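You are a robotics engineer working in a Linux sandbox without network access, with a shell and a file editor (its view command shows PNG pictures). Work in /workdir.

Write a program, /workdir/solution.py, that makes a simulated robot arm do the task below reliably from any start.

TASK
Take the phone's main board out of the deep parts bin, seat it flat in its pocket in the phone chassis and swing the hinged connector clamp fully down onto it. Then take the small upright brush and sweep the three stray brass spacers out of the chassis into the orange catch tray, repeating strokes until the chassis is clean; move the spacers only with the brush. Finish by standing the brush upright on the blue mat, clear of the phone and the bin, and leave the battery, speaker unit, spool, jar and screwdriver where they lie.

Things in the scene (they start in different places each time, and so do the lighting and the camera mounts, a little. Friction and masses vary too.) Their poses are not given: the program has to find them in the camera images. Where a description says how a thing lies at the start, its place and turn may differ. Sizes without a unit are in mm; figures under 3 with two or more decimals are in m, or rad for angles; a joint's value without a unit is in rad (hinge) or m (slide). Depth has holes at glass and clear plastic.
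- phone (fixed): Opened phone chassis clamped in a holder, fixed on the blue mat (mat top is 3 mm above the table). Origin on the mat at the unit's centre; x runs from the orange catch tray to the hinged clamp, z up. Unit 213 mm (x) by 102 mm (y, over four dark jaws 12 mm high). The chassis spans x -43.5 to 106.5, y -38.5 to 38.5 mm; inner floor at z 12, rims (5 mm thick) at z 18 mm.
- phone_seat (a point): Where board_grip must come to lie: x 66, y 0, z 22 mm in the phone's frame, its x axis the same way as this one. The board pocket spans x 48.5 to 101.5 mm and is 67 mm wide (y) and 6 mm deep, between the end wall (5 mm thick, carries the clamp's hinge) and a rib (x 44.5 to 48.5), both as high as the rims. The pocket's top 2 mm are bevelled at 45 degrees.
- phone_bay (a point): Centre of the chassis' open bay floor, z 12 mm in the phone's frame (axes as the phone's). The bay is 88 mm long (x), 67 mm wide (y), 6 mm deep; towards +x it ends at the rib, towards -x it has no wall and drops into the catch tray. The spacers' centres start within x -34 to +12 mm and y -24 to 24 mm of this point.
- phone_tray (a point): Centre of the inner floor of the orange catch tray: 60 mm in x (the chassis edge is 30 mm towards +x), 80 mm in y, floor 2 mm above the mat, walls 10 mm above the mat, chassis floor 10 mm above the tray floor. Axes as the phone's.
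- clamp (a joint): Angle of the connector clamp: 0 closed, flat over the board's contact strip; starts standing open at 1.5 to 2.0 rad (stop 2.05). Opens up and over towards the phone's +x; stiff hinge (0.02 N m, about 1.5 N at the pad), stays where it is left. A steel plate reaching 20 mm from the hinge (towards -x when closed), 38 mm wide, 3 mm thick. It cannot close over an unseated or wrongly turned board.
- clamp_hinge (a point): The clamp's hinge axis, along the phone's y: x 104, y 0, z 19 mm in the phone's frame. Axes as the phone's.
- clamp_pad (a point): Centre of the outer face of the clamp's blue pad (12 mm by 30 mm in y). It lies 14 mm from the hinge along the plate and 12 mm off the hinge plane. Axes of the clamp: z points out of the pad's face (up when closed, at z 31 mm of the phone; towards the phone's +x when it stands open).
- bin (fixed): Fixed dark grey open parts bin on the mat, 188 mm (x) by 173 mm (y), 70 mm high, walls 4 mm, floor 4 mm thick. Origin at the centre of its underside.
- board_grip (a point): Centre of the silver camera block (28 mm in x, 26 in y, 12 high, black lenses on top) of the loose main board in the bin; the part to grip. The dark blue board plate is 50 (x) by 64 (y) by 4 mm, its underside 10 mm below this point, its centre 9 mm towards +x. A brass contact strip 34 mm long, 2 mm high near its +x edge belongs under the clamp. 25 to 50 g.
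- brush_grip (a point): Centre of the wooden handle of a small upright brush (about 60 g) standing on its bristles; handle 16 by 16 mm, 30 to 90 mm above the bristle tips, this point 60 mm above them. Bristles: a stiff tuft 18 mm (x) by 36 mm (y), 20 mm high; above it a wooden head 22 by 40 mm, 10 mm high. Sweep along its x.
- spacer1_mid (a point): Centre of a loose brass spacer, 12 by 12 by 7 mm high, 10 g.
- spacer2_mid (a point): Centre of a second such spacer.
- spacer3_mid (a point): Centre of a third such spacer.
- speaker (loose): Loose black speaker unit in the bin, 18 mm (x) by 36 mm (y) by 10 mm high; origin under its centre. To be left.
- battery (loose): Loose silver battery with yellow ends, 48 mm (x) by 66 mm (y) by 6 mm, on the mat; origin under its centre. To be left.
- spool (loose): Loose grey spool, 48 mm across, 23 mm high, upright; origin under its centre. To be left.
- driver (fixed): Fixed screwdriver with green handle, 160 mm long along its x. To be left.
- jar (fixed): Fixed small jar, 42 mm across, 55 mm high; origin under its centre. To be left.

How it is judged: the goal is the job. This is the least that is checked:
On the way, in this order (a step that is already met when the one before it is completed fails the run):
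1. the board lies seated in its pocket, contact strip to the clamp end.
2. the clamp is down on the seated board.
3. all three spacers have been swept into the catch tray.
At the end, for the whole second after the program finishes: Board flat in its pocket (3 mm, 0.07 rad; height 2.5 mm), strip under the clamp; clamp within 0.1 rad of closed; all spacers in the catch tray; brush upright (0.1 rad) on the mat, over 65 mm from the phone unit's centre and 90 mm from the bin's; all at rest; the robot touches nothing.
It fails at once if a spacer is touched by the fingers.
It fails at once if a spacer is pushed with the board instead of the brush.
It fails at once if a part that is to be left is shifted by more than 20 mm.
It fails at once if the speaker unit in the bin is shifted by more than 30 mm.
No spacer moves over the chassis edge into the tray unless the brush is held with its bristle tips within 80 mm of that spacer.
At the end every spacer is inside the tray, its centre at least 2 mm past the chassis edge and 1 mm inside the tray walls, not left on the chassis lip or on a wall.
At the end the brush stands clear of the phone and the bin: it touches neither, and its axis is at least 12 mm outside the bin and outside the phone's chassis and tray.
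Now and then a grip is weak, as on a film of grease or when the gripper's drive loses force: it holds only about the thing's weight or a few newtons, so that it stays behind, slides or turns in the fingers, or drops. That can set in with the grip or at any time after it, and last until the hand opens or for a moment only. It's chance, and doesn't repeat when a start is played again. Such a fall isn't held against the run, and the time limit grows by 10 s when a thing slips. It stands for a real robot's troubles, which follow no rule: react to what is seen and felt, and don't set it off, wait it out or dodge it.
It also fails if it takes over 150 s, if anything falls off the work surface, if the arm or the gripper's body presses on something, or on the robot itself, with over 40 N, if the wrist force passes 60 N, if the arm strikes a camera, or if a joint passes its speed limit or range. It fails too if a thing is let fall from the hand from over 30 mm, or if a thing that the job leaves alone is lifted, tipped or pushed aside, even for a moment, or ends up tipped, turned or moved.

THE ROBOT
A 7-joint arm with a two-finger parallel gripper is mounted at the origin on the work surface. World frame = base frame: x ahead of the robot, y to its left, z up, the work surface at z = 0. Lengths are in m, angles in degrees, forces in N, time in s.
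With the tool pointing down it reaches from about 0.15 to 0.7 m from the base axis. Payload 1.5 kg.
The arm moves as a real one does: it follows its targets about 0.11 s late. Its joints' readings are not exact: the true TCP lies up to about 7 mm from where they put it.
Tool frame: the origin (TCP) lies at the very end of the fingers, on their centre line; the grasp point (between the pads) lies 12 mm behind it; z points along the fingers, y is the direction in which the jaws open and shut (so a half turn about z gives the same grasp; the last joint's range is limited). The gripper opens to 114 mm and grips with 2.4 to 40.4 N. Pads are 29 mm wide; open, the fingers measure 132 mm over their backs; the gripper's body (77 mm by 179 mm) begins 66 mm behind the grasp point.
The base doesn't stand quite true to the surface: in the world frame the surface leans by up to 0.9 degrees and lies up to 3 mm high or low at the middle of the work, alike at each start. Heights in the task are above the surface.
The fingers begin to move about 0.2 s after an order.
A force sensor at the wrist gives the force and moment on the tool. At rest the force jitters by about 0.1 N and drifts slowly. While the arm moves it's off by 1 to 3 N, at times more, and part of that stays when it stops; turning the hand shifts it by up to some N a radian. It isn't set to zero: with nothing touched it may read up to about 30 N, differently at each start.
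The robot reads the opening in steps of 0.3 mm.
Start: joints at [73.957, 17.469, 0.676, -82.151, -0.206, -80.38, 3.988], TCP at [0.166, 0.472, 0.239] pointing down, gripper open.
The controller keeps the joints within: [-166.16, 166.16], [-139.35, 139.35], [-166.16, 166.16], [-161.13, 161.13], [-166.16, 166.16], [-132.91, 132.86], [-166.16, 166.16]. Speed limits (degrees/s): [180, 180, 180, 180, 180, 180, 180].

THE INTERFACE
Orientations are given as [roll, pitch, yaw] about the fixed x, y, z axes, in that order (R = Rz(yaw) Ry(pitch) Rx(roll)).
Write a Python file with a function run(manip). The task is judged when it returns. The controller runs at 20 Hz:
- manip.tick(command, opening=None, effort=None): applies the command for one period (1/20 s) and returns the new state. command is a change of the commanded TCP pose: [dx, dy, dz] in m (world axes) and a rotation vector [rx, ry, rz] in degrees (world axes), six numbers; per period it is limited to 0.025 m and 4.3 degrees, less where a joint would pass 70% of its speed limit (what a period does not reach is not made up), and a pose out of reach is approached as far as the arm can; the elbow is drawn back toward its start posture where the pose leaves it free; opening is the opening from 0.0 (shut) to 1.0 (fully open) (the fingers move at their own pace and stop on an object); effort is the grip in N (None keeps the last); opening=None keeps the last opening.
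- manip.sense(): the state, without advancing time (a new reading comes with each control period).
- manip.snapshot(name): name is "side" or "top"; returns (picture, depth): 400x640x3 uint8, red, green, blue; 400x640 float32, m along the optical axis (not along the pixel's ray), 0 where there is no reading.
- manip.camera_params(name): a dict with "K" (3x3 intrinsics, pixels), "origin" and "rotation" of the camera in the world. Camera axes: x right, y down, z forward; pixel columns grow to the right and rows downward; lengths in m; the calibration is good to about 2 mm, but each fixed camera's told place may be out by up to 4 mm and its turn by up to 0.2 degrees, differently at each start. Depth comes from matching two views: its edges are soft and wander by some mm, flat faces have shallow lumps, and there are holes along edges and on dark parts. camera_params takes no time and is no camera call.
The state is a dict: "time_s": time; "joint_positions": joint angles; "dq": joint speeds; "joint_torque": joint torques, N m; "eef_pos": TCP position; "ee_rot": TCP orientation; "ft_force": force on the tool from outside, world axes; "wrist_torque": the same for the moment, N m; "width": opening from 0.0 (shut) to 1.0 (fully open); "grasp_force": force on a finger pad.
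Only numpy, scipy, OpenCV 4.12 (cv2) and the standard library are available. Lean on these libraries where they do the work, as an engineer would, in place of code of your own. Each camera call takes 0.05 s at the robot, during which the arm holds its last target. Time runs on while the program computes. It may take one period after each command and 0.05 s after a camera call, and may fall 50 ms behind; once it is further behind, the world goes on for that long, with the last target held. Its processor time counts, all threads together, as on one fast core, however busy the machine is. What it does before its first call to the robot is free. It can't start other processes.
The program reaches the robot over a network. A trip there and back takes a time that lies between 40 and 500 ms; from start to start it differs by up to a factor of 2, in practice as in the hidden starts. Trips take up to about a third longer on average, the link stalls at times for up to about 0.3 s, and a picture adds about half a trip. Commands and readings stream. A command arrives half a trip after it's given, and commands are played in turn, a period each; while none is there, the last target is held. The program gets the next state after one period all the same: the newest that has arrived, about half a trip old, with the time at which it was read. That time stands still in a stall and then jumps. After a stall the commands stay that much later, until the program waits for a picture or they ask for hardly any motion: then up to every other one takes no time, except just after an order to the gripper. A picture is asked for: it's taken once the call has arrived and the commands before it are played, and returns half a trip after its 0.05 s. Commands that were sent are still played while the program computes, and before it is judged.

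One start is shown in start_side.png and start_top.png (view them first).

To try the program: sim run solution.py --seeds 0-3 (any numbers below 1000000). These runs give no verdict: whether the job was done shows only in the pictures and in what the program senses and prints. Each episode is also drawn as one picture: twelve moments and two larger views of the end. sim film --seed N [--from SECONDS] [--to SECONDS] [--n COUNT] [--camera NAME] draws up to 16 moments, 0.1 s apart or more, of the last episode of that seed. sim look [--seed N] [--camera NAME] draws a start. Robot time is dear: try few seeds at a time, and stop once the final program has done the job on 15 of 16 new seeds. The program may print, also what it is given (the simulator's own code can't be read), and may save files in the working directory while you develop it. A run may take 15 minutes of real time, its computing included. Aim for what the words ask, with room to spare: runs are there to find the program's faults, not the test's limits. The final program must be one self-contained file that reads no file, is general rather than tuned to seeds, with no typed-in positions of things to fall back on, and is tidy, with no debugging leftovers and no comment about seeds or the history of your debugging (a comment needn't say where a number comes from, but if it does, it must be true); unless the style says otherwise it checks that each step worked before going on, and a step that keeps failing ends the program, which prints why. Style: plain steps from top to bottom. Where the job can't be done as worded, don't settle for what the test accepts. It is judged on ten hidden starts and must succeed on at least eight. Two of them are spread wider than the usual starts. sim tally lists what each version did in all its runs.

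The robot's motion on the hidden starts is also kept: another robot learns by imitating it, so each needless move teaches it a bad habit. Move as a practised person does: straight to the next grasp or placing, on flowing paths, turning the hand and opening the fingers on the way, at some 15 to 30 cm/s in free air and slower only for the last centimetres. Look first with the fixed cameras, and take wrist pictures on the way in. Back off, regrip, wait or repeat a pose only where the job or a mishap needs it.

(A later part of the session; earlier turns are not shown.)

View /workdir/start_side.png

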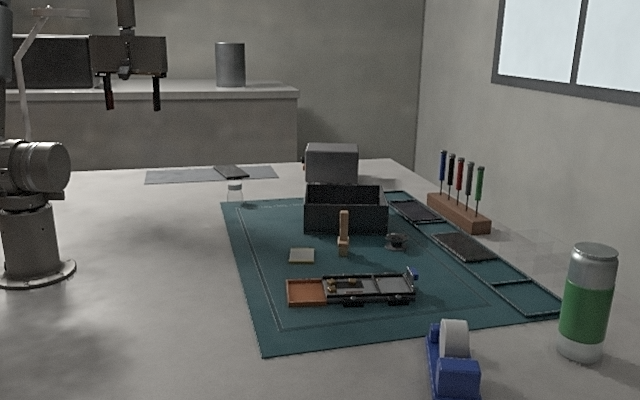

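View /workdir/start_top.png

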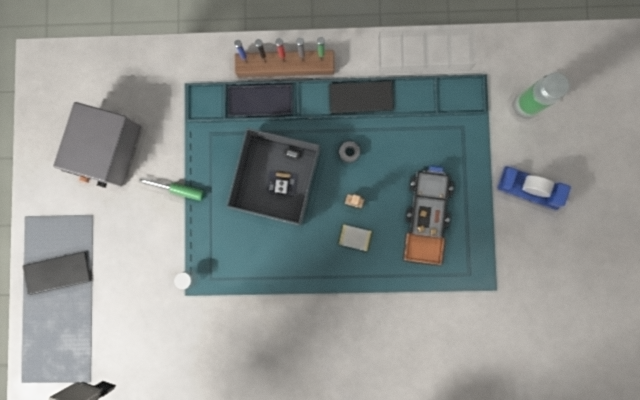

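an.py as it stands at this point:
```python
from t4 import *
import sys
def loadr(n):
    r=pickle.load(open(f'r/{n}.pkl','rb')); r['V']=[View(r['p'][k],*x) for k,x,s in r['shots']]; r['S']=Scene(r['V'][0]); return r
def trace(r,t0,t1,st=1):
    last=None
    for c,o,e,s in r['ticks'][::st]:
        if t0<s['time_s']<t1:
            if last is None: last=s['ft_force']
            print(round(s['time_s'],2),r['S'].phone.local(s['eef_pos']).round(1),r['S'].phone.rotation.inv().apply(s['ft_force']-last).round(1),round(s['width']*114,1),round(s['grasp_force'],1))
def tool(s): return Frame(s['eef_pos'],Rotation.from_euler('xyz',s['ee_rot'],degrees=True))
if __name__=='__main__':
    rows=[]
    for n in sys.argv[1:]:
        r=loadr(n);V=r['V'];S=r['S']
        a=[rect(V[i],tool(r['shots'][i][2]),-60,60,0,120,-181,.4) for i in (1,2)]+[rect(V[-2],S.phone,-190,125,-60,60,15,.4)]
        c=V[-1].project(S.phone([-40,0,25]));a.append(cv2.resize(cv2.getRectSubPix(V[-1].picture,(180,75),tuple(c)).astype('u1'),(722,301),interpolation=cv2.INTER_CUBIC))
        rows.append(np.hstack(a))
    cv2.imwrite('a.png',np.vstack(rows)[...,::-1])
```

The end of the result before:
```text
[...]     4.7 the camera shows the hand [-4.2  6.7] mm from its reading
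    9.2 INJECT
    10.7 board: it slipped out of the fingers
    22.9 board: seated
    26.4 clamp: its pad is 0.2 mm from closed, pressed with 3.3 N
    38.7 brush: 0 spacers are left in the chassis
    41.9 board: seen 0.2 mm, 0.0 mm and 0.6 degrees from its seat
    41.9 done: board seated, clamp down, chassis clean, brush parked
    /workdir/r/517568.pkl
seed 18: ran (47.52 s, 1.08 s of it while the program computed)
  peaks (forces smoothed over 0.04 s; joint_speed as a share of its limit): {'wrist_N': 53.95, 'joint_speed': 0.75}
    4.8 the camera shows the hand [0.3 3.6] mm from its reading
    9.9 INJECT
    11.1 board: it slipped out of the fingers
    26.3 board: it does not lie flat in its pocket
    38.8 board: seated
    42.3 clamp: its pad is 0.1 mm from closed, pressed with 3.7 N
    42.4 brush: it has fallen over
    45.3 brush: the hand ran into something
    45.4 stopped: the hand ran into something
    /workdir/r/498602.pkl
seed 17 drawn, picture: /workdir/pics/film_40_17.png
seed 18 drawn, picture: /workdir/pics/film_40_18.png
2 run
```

```bash
cd /workdir; cat > sh.py <<'E'
from an import *
np.set_printoptions(suppress=True)
rows=[]
for a in sys.argv[1:]:
    n,ids=a.split(':');r=loadr(n);S=r['S'];row=[]
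    for i in map(int,ids.split(',')):
        V=r['V'][i];S.view=V;b=S.find_brush();print(n,i,b.origin.round(3),b.rotation.apply([0,0,1]).round(2),b.rotation.apply([1,0,0]).round(2))
        o=V.project(b([0,0,45])).round().astype(int)-55;im=cv2.resize(V.picture[o[1]:o[1]+111,o[0]:o[0]+111].astype('u1'),None,fx=4,fy=4,interpolation=cv2.INTER_CUBIC);draw(V,im,b,BRUSH,o,4);row.append(im)
    rows+=row
while len(rows)%4: rows.append(rows[0]*0)
cv2.imwrite('a.png',np.vstack([np.hstack(rows[i:i+4]) for i in range(0,len(rows),4)])[...,::-1])
E
python3 sh.py 512822:2,3,4 509898:2,3,4 484819:2,3 498602:0,2,3; sim film --seed 14 --from 26 --to 38 --n 16; sim film --seed 18 --from 17 --to 46 --n 16
```

View /workdir/a.png

View /workdir/pics/film_37_13.png

```text
512822 2 [0.488 0.012 0.018] [ 0.46  0.89 -0.05] [-0.02 -0.04 -1.  ]
512822 3 [0.509 0.031 0.018] [ 0.43  0.9  -0.05] [-0.02 -0.05 -1.  ]
512822 4 [0.413 0.255 0.006] [0. 0. 1.] [-0.57  0.82  0.  ]
509898 2 [0.527 0.039 0.032] [ 0.86 -0.46 -0.2 ] [ 0.47  0.88 -0.  ]
509898 3 [ 0.606 -0.007  0.018] [-0.89  0.46 -0.05] [ 0.04 -0.02 -1.  ]
509898 4 [ 0.605 -0.005  0.018] [-0.92  0.4  -0.05] [ 0.05 -0.02 -1.  ]
484819 2 [ 0.537 -0.145  0.019] [ 0.71 -0.7  -0.05] [-0.04  0.04 -1.  ]
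484819 3 [ 0.406 -0.147  0.006] [0. 0. 1.] [0.36 0.93 0.  ]
498602 0 [0.628 0.055 0.006] [0. 0. 1.] [ 1. -0.  0.]
picture: /workdir/pics/part_2_14.png
picture: /workdir/pics/part_3_18.png
Traceback (most recent call last):
  File "/workdir/sh.py", line 7, in <module>
    V=r['V'][i];S.view=V;b=S.find_brush();print(n,i,b.origin.round(3),b.rotation.apply([0,0,1]).round(2),b.rotation.apply([1,0,0]).round(2))
                           ~~~~~~~~~~~~^^
  File "/workdir/solution.py", line 308, in find_brush
    raise Failure("the brush is not in sight")
solution.Failure: the brush is not in sight
```

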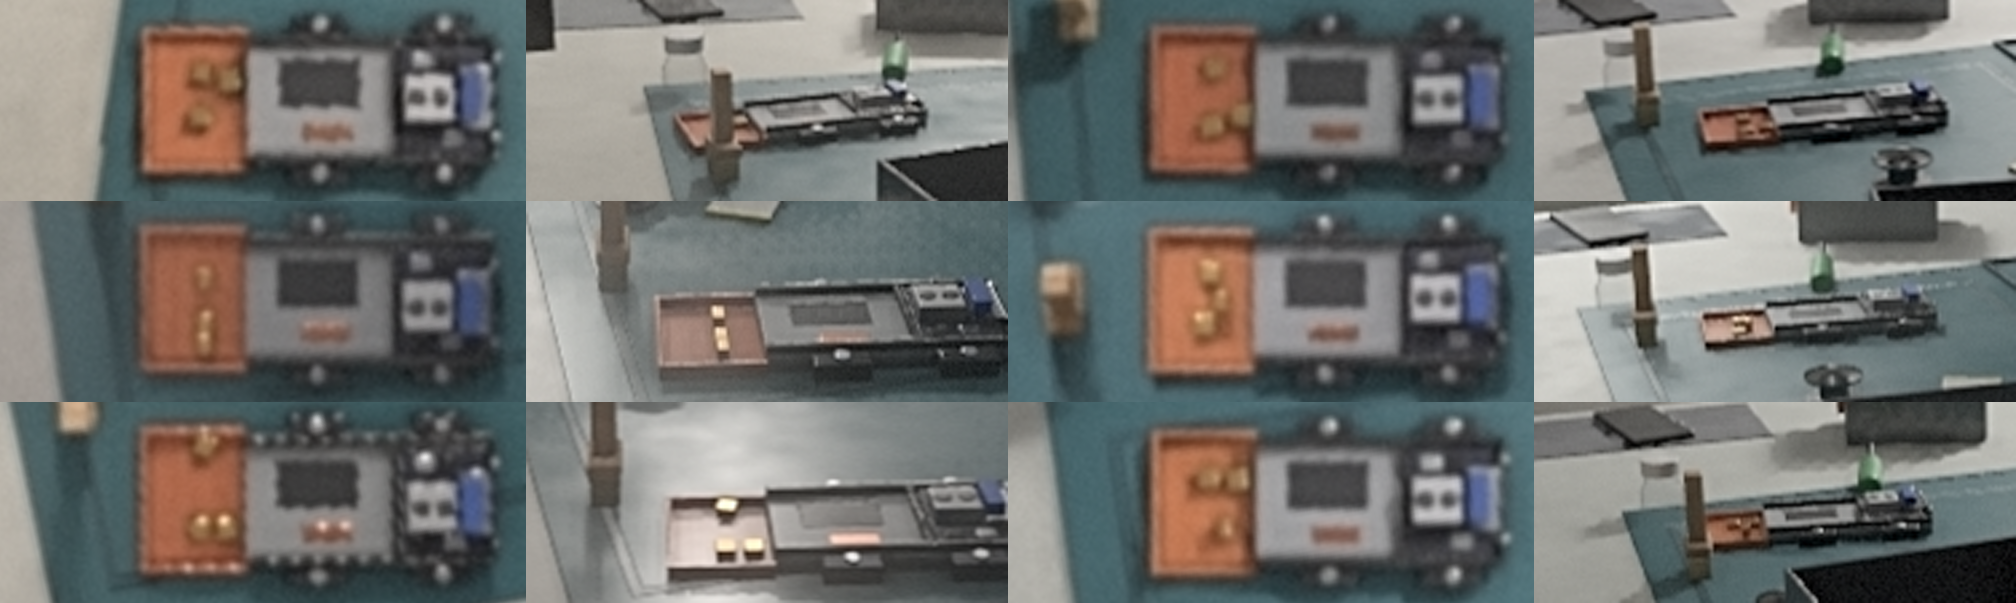

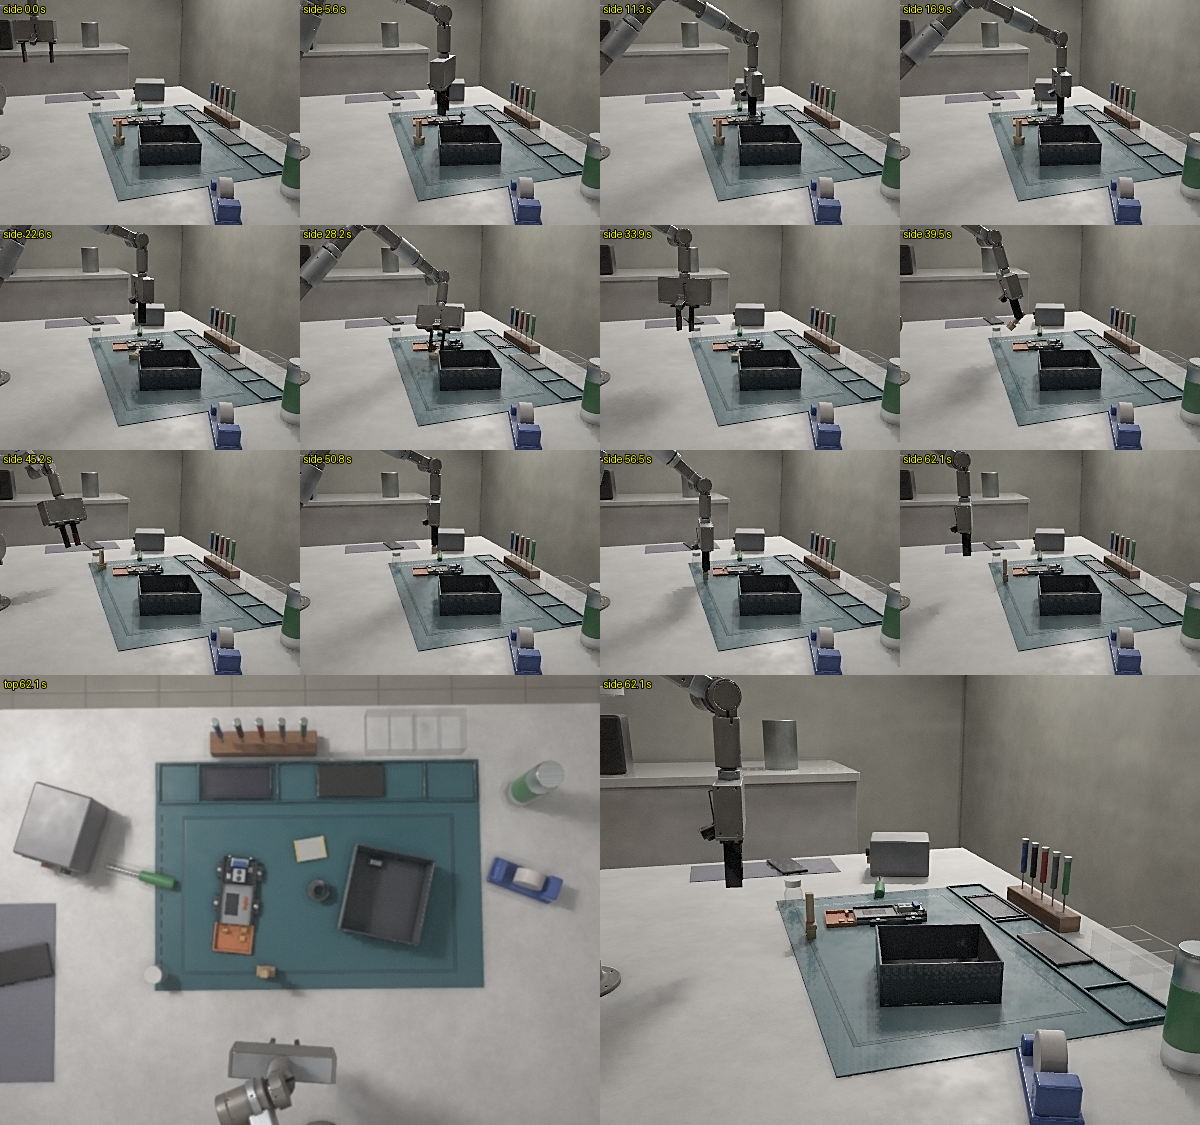

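```bash
cd /workdir; python3 sh.py 512822:2,3 509898:2,3,4 484819:2 498602:0,3 >/dev/null; python3 -c "
from an import *
np.set_printoptions(suppress=True)
r=loadr(498602);cv2.imwrite('b.png',cv2.resize(np.hstack([r['V'][i].picture[70:330,170:490] for i in (2,3)]),None,fx=2.5,fy=2.5)[...,::-1]);trace(r,43.5,45.6,2);print()
r=loadr(512822);trace(r,27.8,30.5,2);print()
r=loadr(509898);trace(r,27.3,29.8,2)
"
```

View /workdir/a.png

View /workdir/b.png

```text
43.54 [171.  -25.6  56.7] [0. 0. 0.] 36.0 0.0
43.66 [185.5 -29.   60.4] [ 2.1 -0.6  0. ] 36.0 0.0
43.75 [184.9 -27.5  59.2] [ 0.4 -0.4 -0.3] 36.0 0.0
43.86 [184.6 -28.7  57.4] [ 0.1 -1.  -0.2] 36.0 0.0
43.95 [186.7 -33.3  56.3] [ 0.5 -0.8 -0.1] 36.0 0.0
44.04 [188.7 -39.1  54.6] [0.3 0.2 0. ] 36.0 0.0
44.16 [191.8 -45.4  55. ] [ 0.   0.1 -0.3] 36.0 0.0
44.26 [193.6 -50.8  56.9] [ 0.   0.3 -1. ] 36.0 0.0
44.37 [197.9 -60.4  60. ] [ 0.8 -0.3 -1. ] 36.0 0.0
44.45 [203.  -71.2  63. ] [-0.1 -1.8 -0.4] 36.0 0.0
44.56 [212.5 -84.9  66.1] [-0.  -1.6 -0.7] 36.0 0.0
44.62 [218.9 -92.5  68. ] [-0.2 -3.2 -0.9] 36.0 0.0
44.75 [229.2 -99.3  68.7] [ 1.  -2.5  0.7] 36.0 0.0
44.85 [234.2 -97.3  62.1] [ 0.6 -3.3 -0.9] 36.0 0.0
44.96 [236.  -95.1  48.3] [-0.1 -1.6 -0.4] 36.0 0.0
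45.06 [237.4 -98.7  32.4] [ 1.2 -3.3 -0.3] 36.0 0.0
45.16 [ 238.3 -102.    16.3] [ 0.4 -3.  -0.3] 36.0 0.0
45.22 [ 238.  -101.4    6.9] [ 0.9 -2.4  0. ] 36.0 0.0
45.33 [ 237.9 -101.4    5.1] [-1.1  2.7 43. ] 36.0 21.1

27.88 [ -23.  -122.    41.8] [0. 0. 0.] 36.0 0.0
27.96 [ -23.5 -122.4   32.4] [-0.3 -0.2 -1.2] 36.0 0.0
28.08 [ -24.  -123.1   22.8] [-0.2 -0.2 -1.5] 36.0 0.0
28.16 [ -24.1 -123.5   20.5] [-0.7 -0.2  0.9] 36.0 0.9
28.29 [ -24.2 -124.3   20. ] [-0.7  0.5  5.7] 36.0 2.6
28.39 [ -24.4 -124.7   19.8] [0.2 1.6 8.2] 36.0 3.9
28.51 [ -24.4 -124.8   19.6] [ 0.2  2.8 12.3] 36.0 5.7
28.57 [ -24.4 -124.9   19.5] [-0.1  3.5 14.7] 36.0 6.7
28.7 [ -24.4 -125.    19.4] [-0.3  3.9 17.5] 36.0 8.6
28.8 [ -24.4 -125.1   19.3] [-0.6  4.7 19.4] 36.0 9.7
28.9 [ -24.3 -125.1   19.2] [-0.9  4.9 19.9] 36.0 9.9
28.95 [ -24.3 -125.    19.2] [-0.9  4.8 20. ] 36.0 10.0
29.1 [ -24.3 -125.    19.2] [-0.7  4.7 19.8] 36.0 9.9
29.2 [ -24.7 -124.8   19.3] [-1.8  5.2 20.7] 34.0 21.3
29.27 [ -25.5 -124.6   19.6] [-3.   5.9 22.5] 26.6 11.3
29.4 [ -22.5 -125.4   19.5] [-0.4  4.6 18.9] 14.8 39.4
29.5 [ -22.5 -125.5   19.5] [-0.5  4.8 19.1] 14.8 40.0
29.6 [ -22.5 -125.5   19.5] [-0.6  5.1 18.8] 14.8 40.0
29.68 [ -22.5 -125.5   19.6] [-0.6  4.8 18.8] 14.8 40.0
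29.79 [ -22.5 -125.5   19.6] [-0.5  4.9 19.2] 14.8 40.0
29.89 [ -22.5 -125.5   19.5] [-0.3  4.8 19.1] 14.8 40.0
29.99 [ -22.5 -125.5   19.5] [-0.6  4.8 18.6] 14.8 39.9
30.09 [ -22.6 -125.7   19.9] [0.2 0.6 6.5] 14.8 33.4
30.18 [ -22.9 -125.5   20. ] [0.8 1.2 6.4] 16.1 5.5
30.3 [ -27.3 -124.2   20. ] [-1.6  1.6  5.4] 26.8 3.6
30.4 [ -27.3 -124.6   20.1] [-1.1  1.1  4.8] 36.0 3.0
30.49 [ -27.3 -124.8   20.1] [-1.6  1.1  4.4] 37.8 2.9

27.34 [  -1.1 -130.7   25. ] [0. 0. 0.] 36.0 0.0
27.45 [  -1.3 -130.7   20.4] [-0.6  0.2  0.2] 36.0 0.0
27.55 [  -1.3 -130.7   18.6] [-0.7  0.5  0.3] 36.0 0.0
27.62 [  -1.3 -130.7   17.5] [-0.6  0.6  0. ] 36.0 0.0
27.76 [  -1.4 -130.6   15.4] [-1.4  0.5  0.5] 36.0 0.0
27.85 [  -1.5 -130.6   14. ] [-1.2  0.4  0.3] 36.0 0.0
27.95 [  -1.5 -130.6   12.6] [-0.8  0.5  0.7] 36.0 0.5
28.06 [  -1.5 -130.6   12.3] [-0.5 -0.   4. ] 36.0 1.9
28.14 [  -1.5 -130.6   12.1] [-0.4  0.1  6.2] 36.0 3.0
28.26 [  -1.5 -130.6   12. ] [0.  0.1 8.2] 36.0 4.0
28.34 [  -1.6 -130.6   12. ] [0.2 0.  9. ] 36.0 4.3
28.46 [  -1.6 -130.6   11.9] [ 0.4 -0.4  9.6] 35.8 4.7
28.54 [  -3.4 -132.9   11.8] [-0.  -1.8  7.8] 29.9 4.1
28.65 [  -4.3 -134.    12.1] [-0.4 -1.2 10.9] 18.4 7.4
28.71 [  -3.8 -133.    12. ] [ 0.9 -2.5 11.9] 15.8 32.2
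28.86 [  -3.8 -133.    12. ] [ 0.5 -1.8 12. ] 15.8 32.3
28.95 [  -3.8 -133.    12. ] [ 0.6 -1.8 12.7] 15.8 32.6
29.06 [  -3.8 -133.    12. ] [ 0.4 -1.9 12.6] 15.8 32.5
29.16 [  -3.8 -133.    12. ] [ 0.5 -1.6 12.6] 15.8 32.5
29.26 [  -3.8 -133.    12.1] [-0.5 -1.2  8.9] 15.8 31.2
29.35 [  -3.8 -133.    12.2] [-0.2 -1.4  8.4] 15.8 30.9
29.43 [  -2.4 -131.1   12. ] [ 0.8 -0.2  8.7] 21.2 4.5
29.56 [  -0.2 -126.4   12.2] [1.5 0.5 8.7] 34.2 4.3
29.6 [   0.2 -125.5   12.1] [ 2.1 -0.3  9. ] 36.3 4.3
29.75 [   0.2 -125.1   12.1] [2.1 0.3 8.8] 37.8 4.4
[ WARN:0@0.448] global loadsave.cpp:1063 imwrite_ Unsupported depth image for selected encoder is fallbacked to CV_8U.
```

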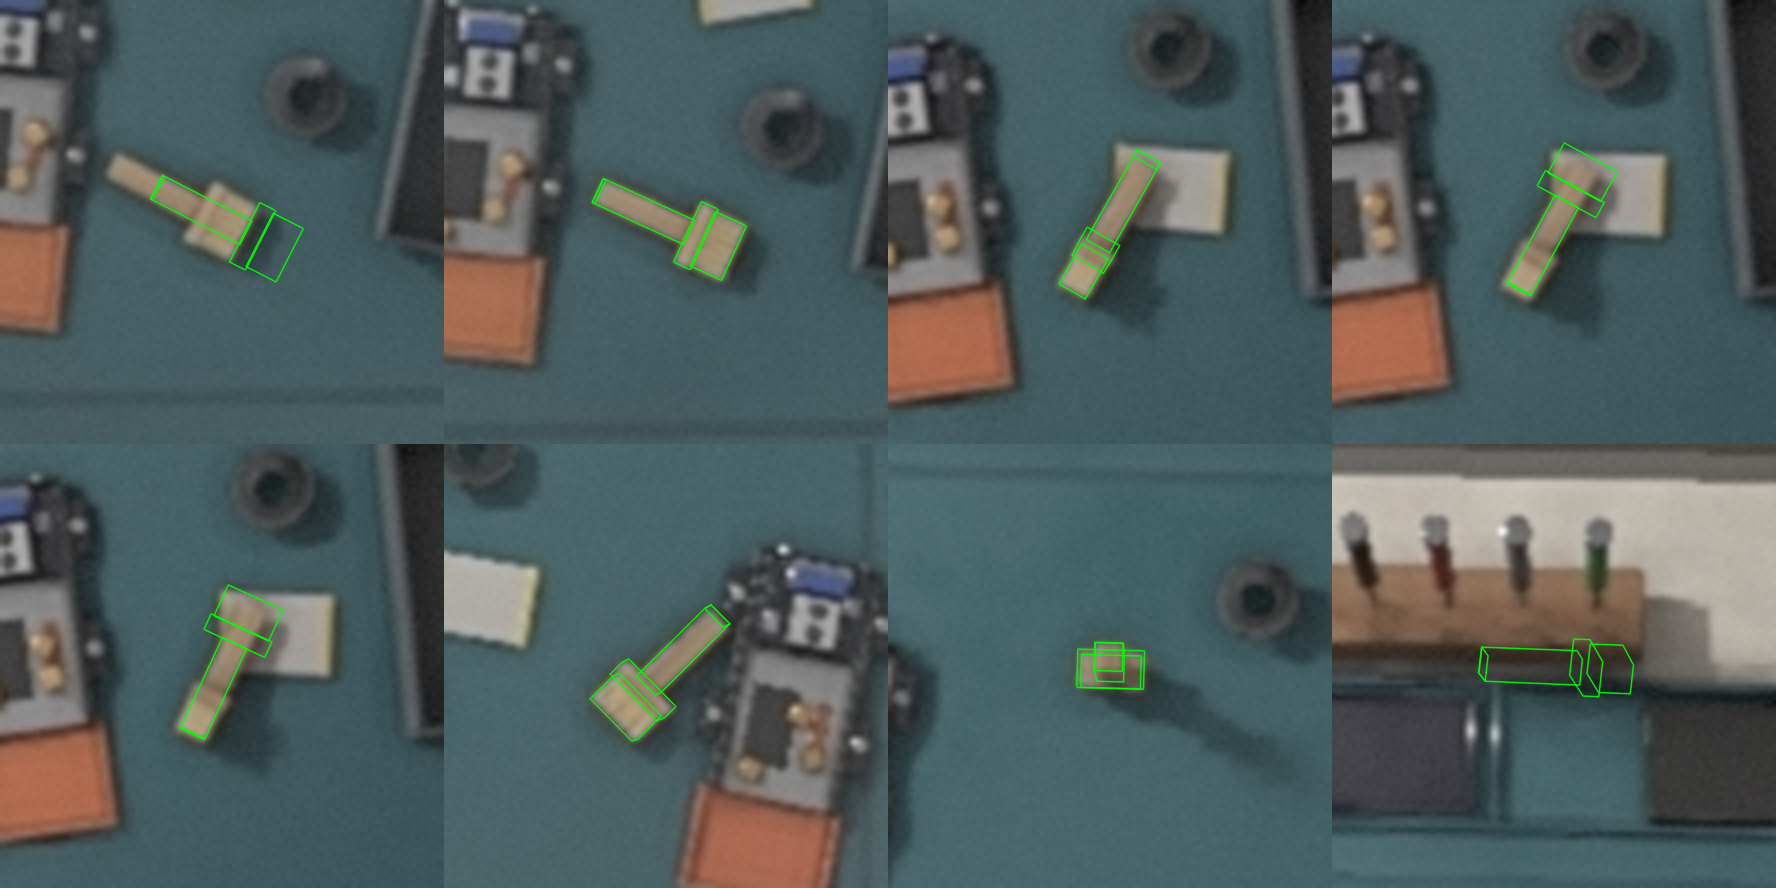

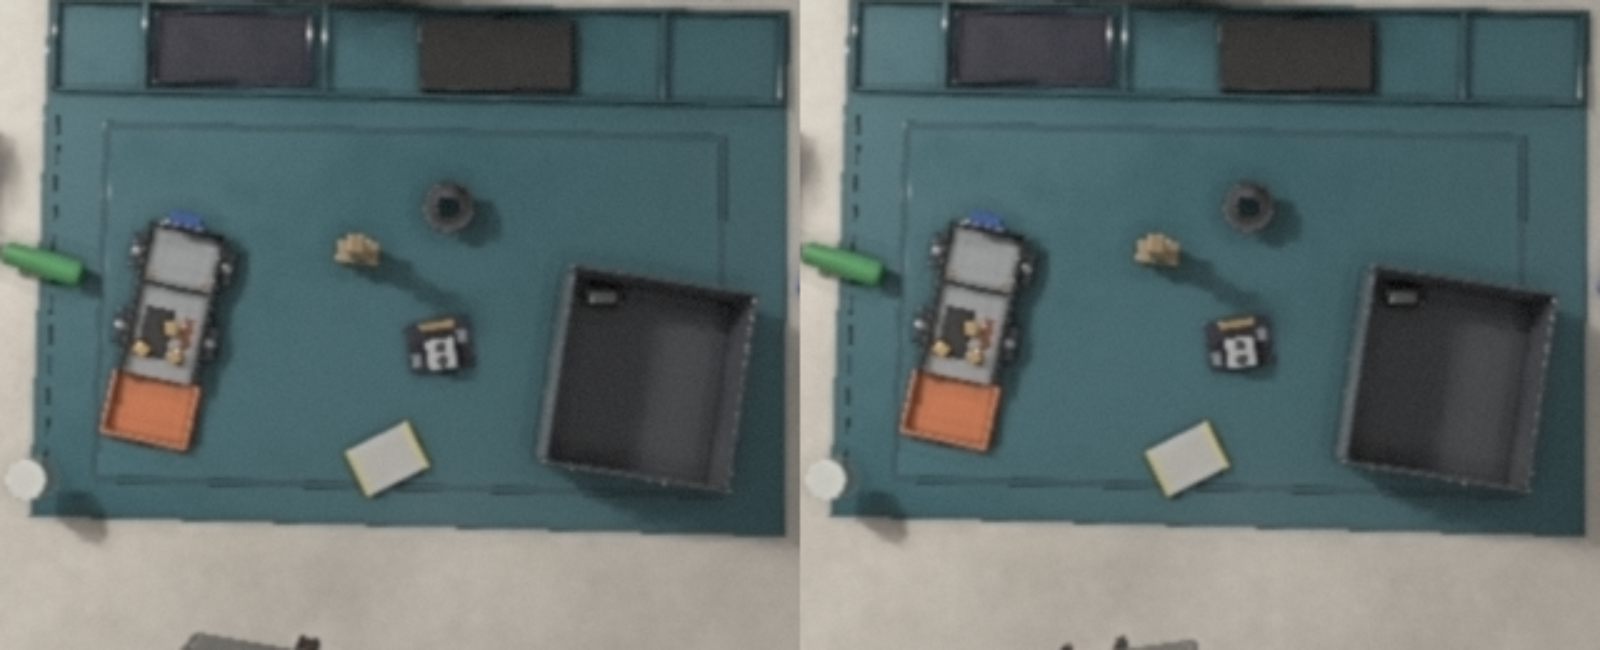

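```bash
cd /workdir; cp r/* r_old/; cat > t8.py <<'E'
from an import *
import glob
np.set_printoptions(suppress=True)
def views():
    for f in sorted(glob.glob('r_old/*')):
        r=pickle.load(open(f,'rb'));V=[View(r['p'][k],*x) for k,x,s in r['shots']];S=Scene(V[0])
        for i,(k,x,s) in enumerate(r['shots']):
            if k=='top' and (i==0 or np.linalg.norm(s['eef_pos'][:2])<.3): S.view=V[i];yield f,i,S,V[0]
if __name__=='__main__':
  ims=[]
  for f,i,S,V0 in views():
    V=S.view;m=V0.region(S.phone(box(55,90,-25,25,12,12)));g=np.median(V0.picture[m],0);g=g/g[1]
    R,G,B=V.red/g[0],V.green,V.blue/g[2];w=(R-B)/(G+1)
    tr=S.tray_redness/g[0]
    wood=(w>.2)&(R>1.04*G)&(R<.9*tr*G)&S.mat
    wood=morph(wood,cv2.MORPH_OPEN,3)
    o=[]
    for b in itertools.islice(blobs(wood),3):
        (x,y),(a,c),_=cv2.minAreaRect(pixels_of(b));o.append((int(b.sum()),int((b&(V.heights>40)).sum()),round(max(a,c)),round(min(a,c)),round(float(np.median(w[b])),2)))
    print(f[6:12],i,g.round(2),round(float(tr),2),o)
    im=V.picture.astype('u1').copy();im[wood]=(255,0,255);ims.append(im[90:320,170:490])
  ims=ims[::2][:24];ims+=[ims[0]*0]*(24-len(ims));cv2.imwrite('a.png',np.vstack([np.hstack(ims[i:i+6]) for i in range(0,24,6)])[...,::-1])
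E
python3 t8.py
```

View /workdir/a.png

```text
476703 0 [1.01 1.   1.01] 1.55 [(153, 75, 16, 11, 0.33), (111, 0, 15, 9, 0.3), (83, 0, 13, 6, 0.28)]
476703 2 [1.01 1.   1.01] 1.55 [(154, 68, 16, 11, 0.33), (111, 0, 15, 9, 0.3), (58, 0, 10, 5, 0.27)]
479512 0 [1.   1.   0.99] 1.6 [(120, 72, 14, 9, 0.32), (97, 0, 31, 3, 0.45), (63, 0, 11, 6, 0.28)]
479512 3 [1.   1.   0.99] 1.6 [(119, 49, 14, 9, 0.31), (97, 0, 31, 3, 0.45), (93, 0, 12, 8, 0.32)]
480186 0 [1.01 1.   0.99] 1.65 [(240, 0, 21, 16, 0.31), (125, 67, 16, 9, 0.29), (82, 0, 25, 4, 0.45)]
480186 4 [1.01 1.   0.99] 1.65 [(118, 59, 15, 8, 0.3), (84, 0, 25, 4, 0.44), (46, 0, 9, 4, 0.32)]
484819 0 [0.99 1.   1.  ] 1.62 [(140, 0, 17, 11, 0.31), (105, 57, 14, 8, 0.28), (71, 0, 11, 6, 0.28)]
484819 2 [0.99 1.   1.  ] 1.62 [(334, 0, 35, 15, 0.29), (140, 0, 17, 11, 0.32), (46, 0, 7, 6, 0.26)]
484819 3 [0.99 1.   1.  ] 1.62 [(140, 0, 17, 11, 0.31), (140, 48, 13, 11, 0.29), (45, 0, 7, 6, 0.26)]
484819 5 [0.99 1.   1.  ] 1.62 [(103, 65, 15, 7, 0.27), (52, 0, 10, 5, 0.3), (27, 0, 8, 3, 0.45)]
486590 0 [1.   1.   0.99] 1.67 [(148, 60, 16, 11, 0.33), (93, 0, 25, 6, 0.45), (83, 0, 10, 9, 0.34)]
486590 2 [1.   1.   0.99] 1.67 [(150, 71, 16, 11, 0.33), (99, 0, 27, 6, 0.45), (79, 0, 12, 6, 0.27)]
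486590 4 [1.   1.   0.99] 1.67 [(139, 61, 16, 9, 0.31), (88, 0, 26, 4, 0.44), (54, 0, 10, 5, 0.32)]
487598 0 [1.01 1.   0.99] 1.61 [(122, 54, 15, 8, 0.33), (92, 0, 17, 8, 0.28), (69, 0, 8, 8, 0.3)]
487598 2 [1.01 1.   0.99] 1.61 [(123, 49, 15, 8, 0.32), (64, 0, 8, 7, 0.29), (48, 0, 7, 6, 0.29)]
487598 4 [1.01 1.   0.99] 1.61 [(140, 67, 18, 8, 0.33), (51, 0, 16, 3, 0.49), (42, 0, 13, 3, 0.5)]
488370 0 [0.99 1.   1.  ] 1.66 [(112, 53, 14, 8, 0.29), (86, 0, 13, 7, 0.3), (77, 0, 10, 9, 0.32)]
488370 2 [0.99 1.   1.  ] 1.66 [(113, 66, 14, 8, 0.29), (82, 0, 12, 7, 0.3), (77, 0, 10, 9, 0.31)]
488370 3 [0.99 1.   1.  ] 1.66 [(113, 54, 14, 8, 0.29), (81, 0, 12, 7, 0.3), (77, 0, 10, 9, 0.31)]
488370 4 [0.99 1.   1.  ] 1.66 [(114, 45, 14, 8, 0.29), (86, 0, 12, 7, 0.31), (77, 0, 10, 9, 0.32)]
488370 5 [0.99 1.   1.  ] 1.66 [(115, 54, 15, 7, 0.28), (61, 0, 8, 7, 0.6), (37, 0, 6, 5, 0.28)]
488370 7 [0.99 1.   1.  ] 1.66 [(117, 49, 15, 8, 0.28), (61, 0, 10, 6, 0.68), (37, 0, 9, 3, 0.28)]
489208 0 [1.01 1.   1.01] 1.58 [(130, 25, 16, 9, 0.32), (114, 0, 15, 11, 0.32), (94, 0, 15, 7, 0.29)]
489208 4 [1.01 1.   1.01] 1.58 [(129, 49, 16, 9, 0.31), (73, 0, 23, 4, 0.43), (44, 0, 9, 4, 0.32)]
490857 0 [0.99 1.   1.01] 1.65 [(129, 51, 14, 11, 0.31), (77, 0, 9, 8, 0.33), (73, 0, 12, 6, 0.28)]
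490857 3 [0.99 1.   1.01] 1.65 [(126, 68, 15, 8, 0.31), (76, 0, 12, 7, 0.61), (59, 0, 18, 4, 0.49)]
494396 0 [1.01 1.   1.  ] 1.55 [(135, 61, 13, 12, 0.32), (83, 0, 13, 7, 0.3), (73, 0, 9, 8, 0.3)]
498602 0 [0.99 1.   1.  ] 1.61 [(150, 0, 18, 12, 0.3), (104, 45, 13, 8, 0.29), (80, 0, 13, 7, 0.3)]
498602 2 [0.99 1.   1.  ] 1.61 [(151, 0, 18, 12, 0.3), (103, 37, 13, 8, 0.3), (61, 0, 8, 7, 0.3)]
498602 3 [0.99 1.   1.  ] 1.61 [(150, 0, 18, 12, 0.3), (102, 33, 13, 8, 0.3), (61, 0, 8, 7, 0.31)]
499069 0 [1.   1.   1.01] 1.58 [(238, 0, 21, 17, 0.31), (123, 66, 14, 10, 0.3), (76, 0, 13, 6, 0.29)]
499069 2 [1.   1.   1.01] 1.58 [(139, 0, 19, 9, 0.32), (131, 80, 15, 9, 0.3), (43, 0, 9, 4, 0.31)]
499069 4 [1.   1.   1.01] 1.58 [(110, 41, 14, 8, 0.31), (42, 0, 9, 4, 0.31), (24, 0, 7, 2, 0.49)]
502479 0 [1. 1. 1.] 1.6 [(151, 0, 15, 14, 0.31), (122, 83, 15, 9, 0.31), (91, 0, 25, 6, 0.44)]
502479 4 [1. 1. 1.] 1.6 [(121, 83, 15, 8, 0.3), (93, 0, 25, 6, 0.44), (54, 0, 9, 5, 0.31)]
509898 0 [1.01 1.   1.01] 1.61 [(114, 36, 15, 8, 0.3), (112, 0, 16, 8, 0.32), (82, 0, 13, 7, 0.28)]
509898 2 [1.01 1.   1.01] 1.61 [(286, 0, 36, 10, 0.29), (114, 0, 16, 8, 0.32), (61, 0, 9, 7, 0.29)]
509898 3 [1.01 1.   1.01] 1.61 [(281, 0, 35, 11, 0.29), (113, 0, 16, 8, 0.32), (61, 0, 9, 7, 0.3)]
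509898 4 [1.01 1.   1.01] 1.61 [(290, 0, 36, 11, 0.29), (113, 0, 16, 8, 0.32), (58, 0, 9, 6, 0.3)]
509898 5 [1.01 1.   1.01] 1.61 [(291, 6, 35, 11, 0.29), (113, 0, 16, 8, 0.33), (61, 0, 9, 7, 0.3)]
509898 6 [1.01 1.   1.01] 1.61 [(296, 6, 35, 11, 0.29), (112, 0, 16, 8, 0.32), (61, 0, 9, 7, 0.3)]
509898 7 [1.01 1.   1.01] 1.61 [(305, 3, 35, 11, 0.29), (114, 0, 16, 8, 0.32), (61, 0, 9, 7, 0.29)]
510432 0 [1. 1. 1.] 1.56 [(131, 74, 16, 8, 0.31), (115, 0, 13, 10, 0.31), (80, 0, 16, 10, 0.29)]
510432 4 [1. 1. 1.] 1.56 [(134, 61, 16, 8, 0.31), (54, 0, 10, 5, 0.31), (48, 0, 15, 3, 0.44)]
512822 0 [1.   1.   1.01] 1.54 [(123, 62, 14, 9, 0.3), (107, 0, 18, 7, 0.29), (68, 0, 9, 8, 0.27)]
512822 2 [1.   1.   1.01] 1.54 [(316, 0, 36, 14, 0.31), (109, 0, 18, 7, 0.29), (68, 0, 9, 8, 0.27)]
512822 3 [1.   1.   1.01] 1.54 [(318, 0, 36, 14, 0.31), (108, 0, 18, 7, 0.29), (69, 0, 9, 8, 0.27)]
512822 4 [1.   1.   1.01] 1.54 [(137, 68, 12, 12, 0.29), (107, 0, 18, 7, 0.29), (68, 0, 9, 8, 0.27)]
512822 6 [1.   1.   1.01] 1.54 [(122, 63, 15, 8, 0.29), (45, 0, 9, 4, 0.31), (43, 0, 6, 6, 0.52)]
515193 0 [1.01 1.   1.  ] 1.59 [(129, 0, 15, 10, 0.32), (123, 56, 15, 9, 0.31), (75, 0, 12, 6, 0.27)]
515193 2 [1.01 1.   1.  ] 1.59 [(129, 0, 15, 10, 0.32), (122, 60, 15, 9, 0.31), (81, 0, 12, 7, 0.28)]
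515193 3 [1.01 1.   1.  ] 1.59 [(130, 0, 15, 10, 0.32), (122, 68, 15, 9, 0.3), (79, 0, 11, 7, 0.3)]
515193 4 [1.01 1.   1.  ] 1.59 [(130, 0, 15, 10, 0.32), (122, 48, 15, 9, 0.31), (78, 0, 11, 7, 0.29)]
515193 5 [1.01 1.   1.  ] 1.59 [(128, 0, 15, 10, 0.32), (122, 57, 15, 9, 0.3), (74, 0, 11, 6, 0.29)]
515193 6 [1.01 1.   1.  ] 1.59 [(130, 0, 15, 10, 0.32), (122, 73, 15, 9, 0.31), (79, 0, 11, 7, 0.29)]
516427 0 [1. 1. 1.] 1.5 [(138, 78, 15, 10, 0.3), (73, 0, 11, 6, 0.28), (61, 0, 10, 6, 0.3)]
516427 4 [1. 1. 1.] 1.5 [(125, 70, 14, 9, 0.29), (46, 0, 10, 4, 0.3), (34, 0, 6, 4, 0.53)]
517568 0 [1.   1.   1.02] 1.6 [(107, 58, 14, 8, 0.29), (96, 0, 11, 11, 0.3), (82, 0, 13, 7, 0.29)]
517568 2 [1.   1.   1.02] 1.6 [(107, 65, 14, 8, 0.29), (97, 0, 11, 11, 0.3), (45, 0, 7, 6, 0.28)]
517568 4 [1.   1.   1.02] 1.6 [(117, 70, 15, 8, 0.28), (34, 0, 8, 3, 0.28), (25, 0, 7, 3, 0.64)]
```

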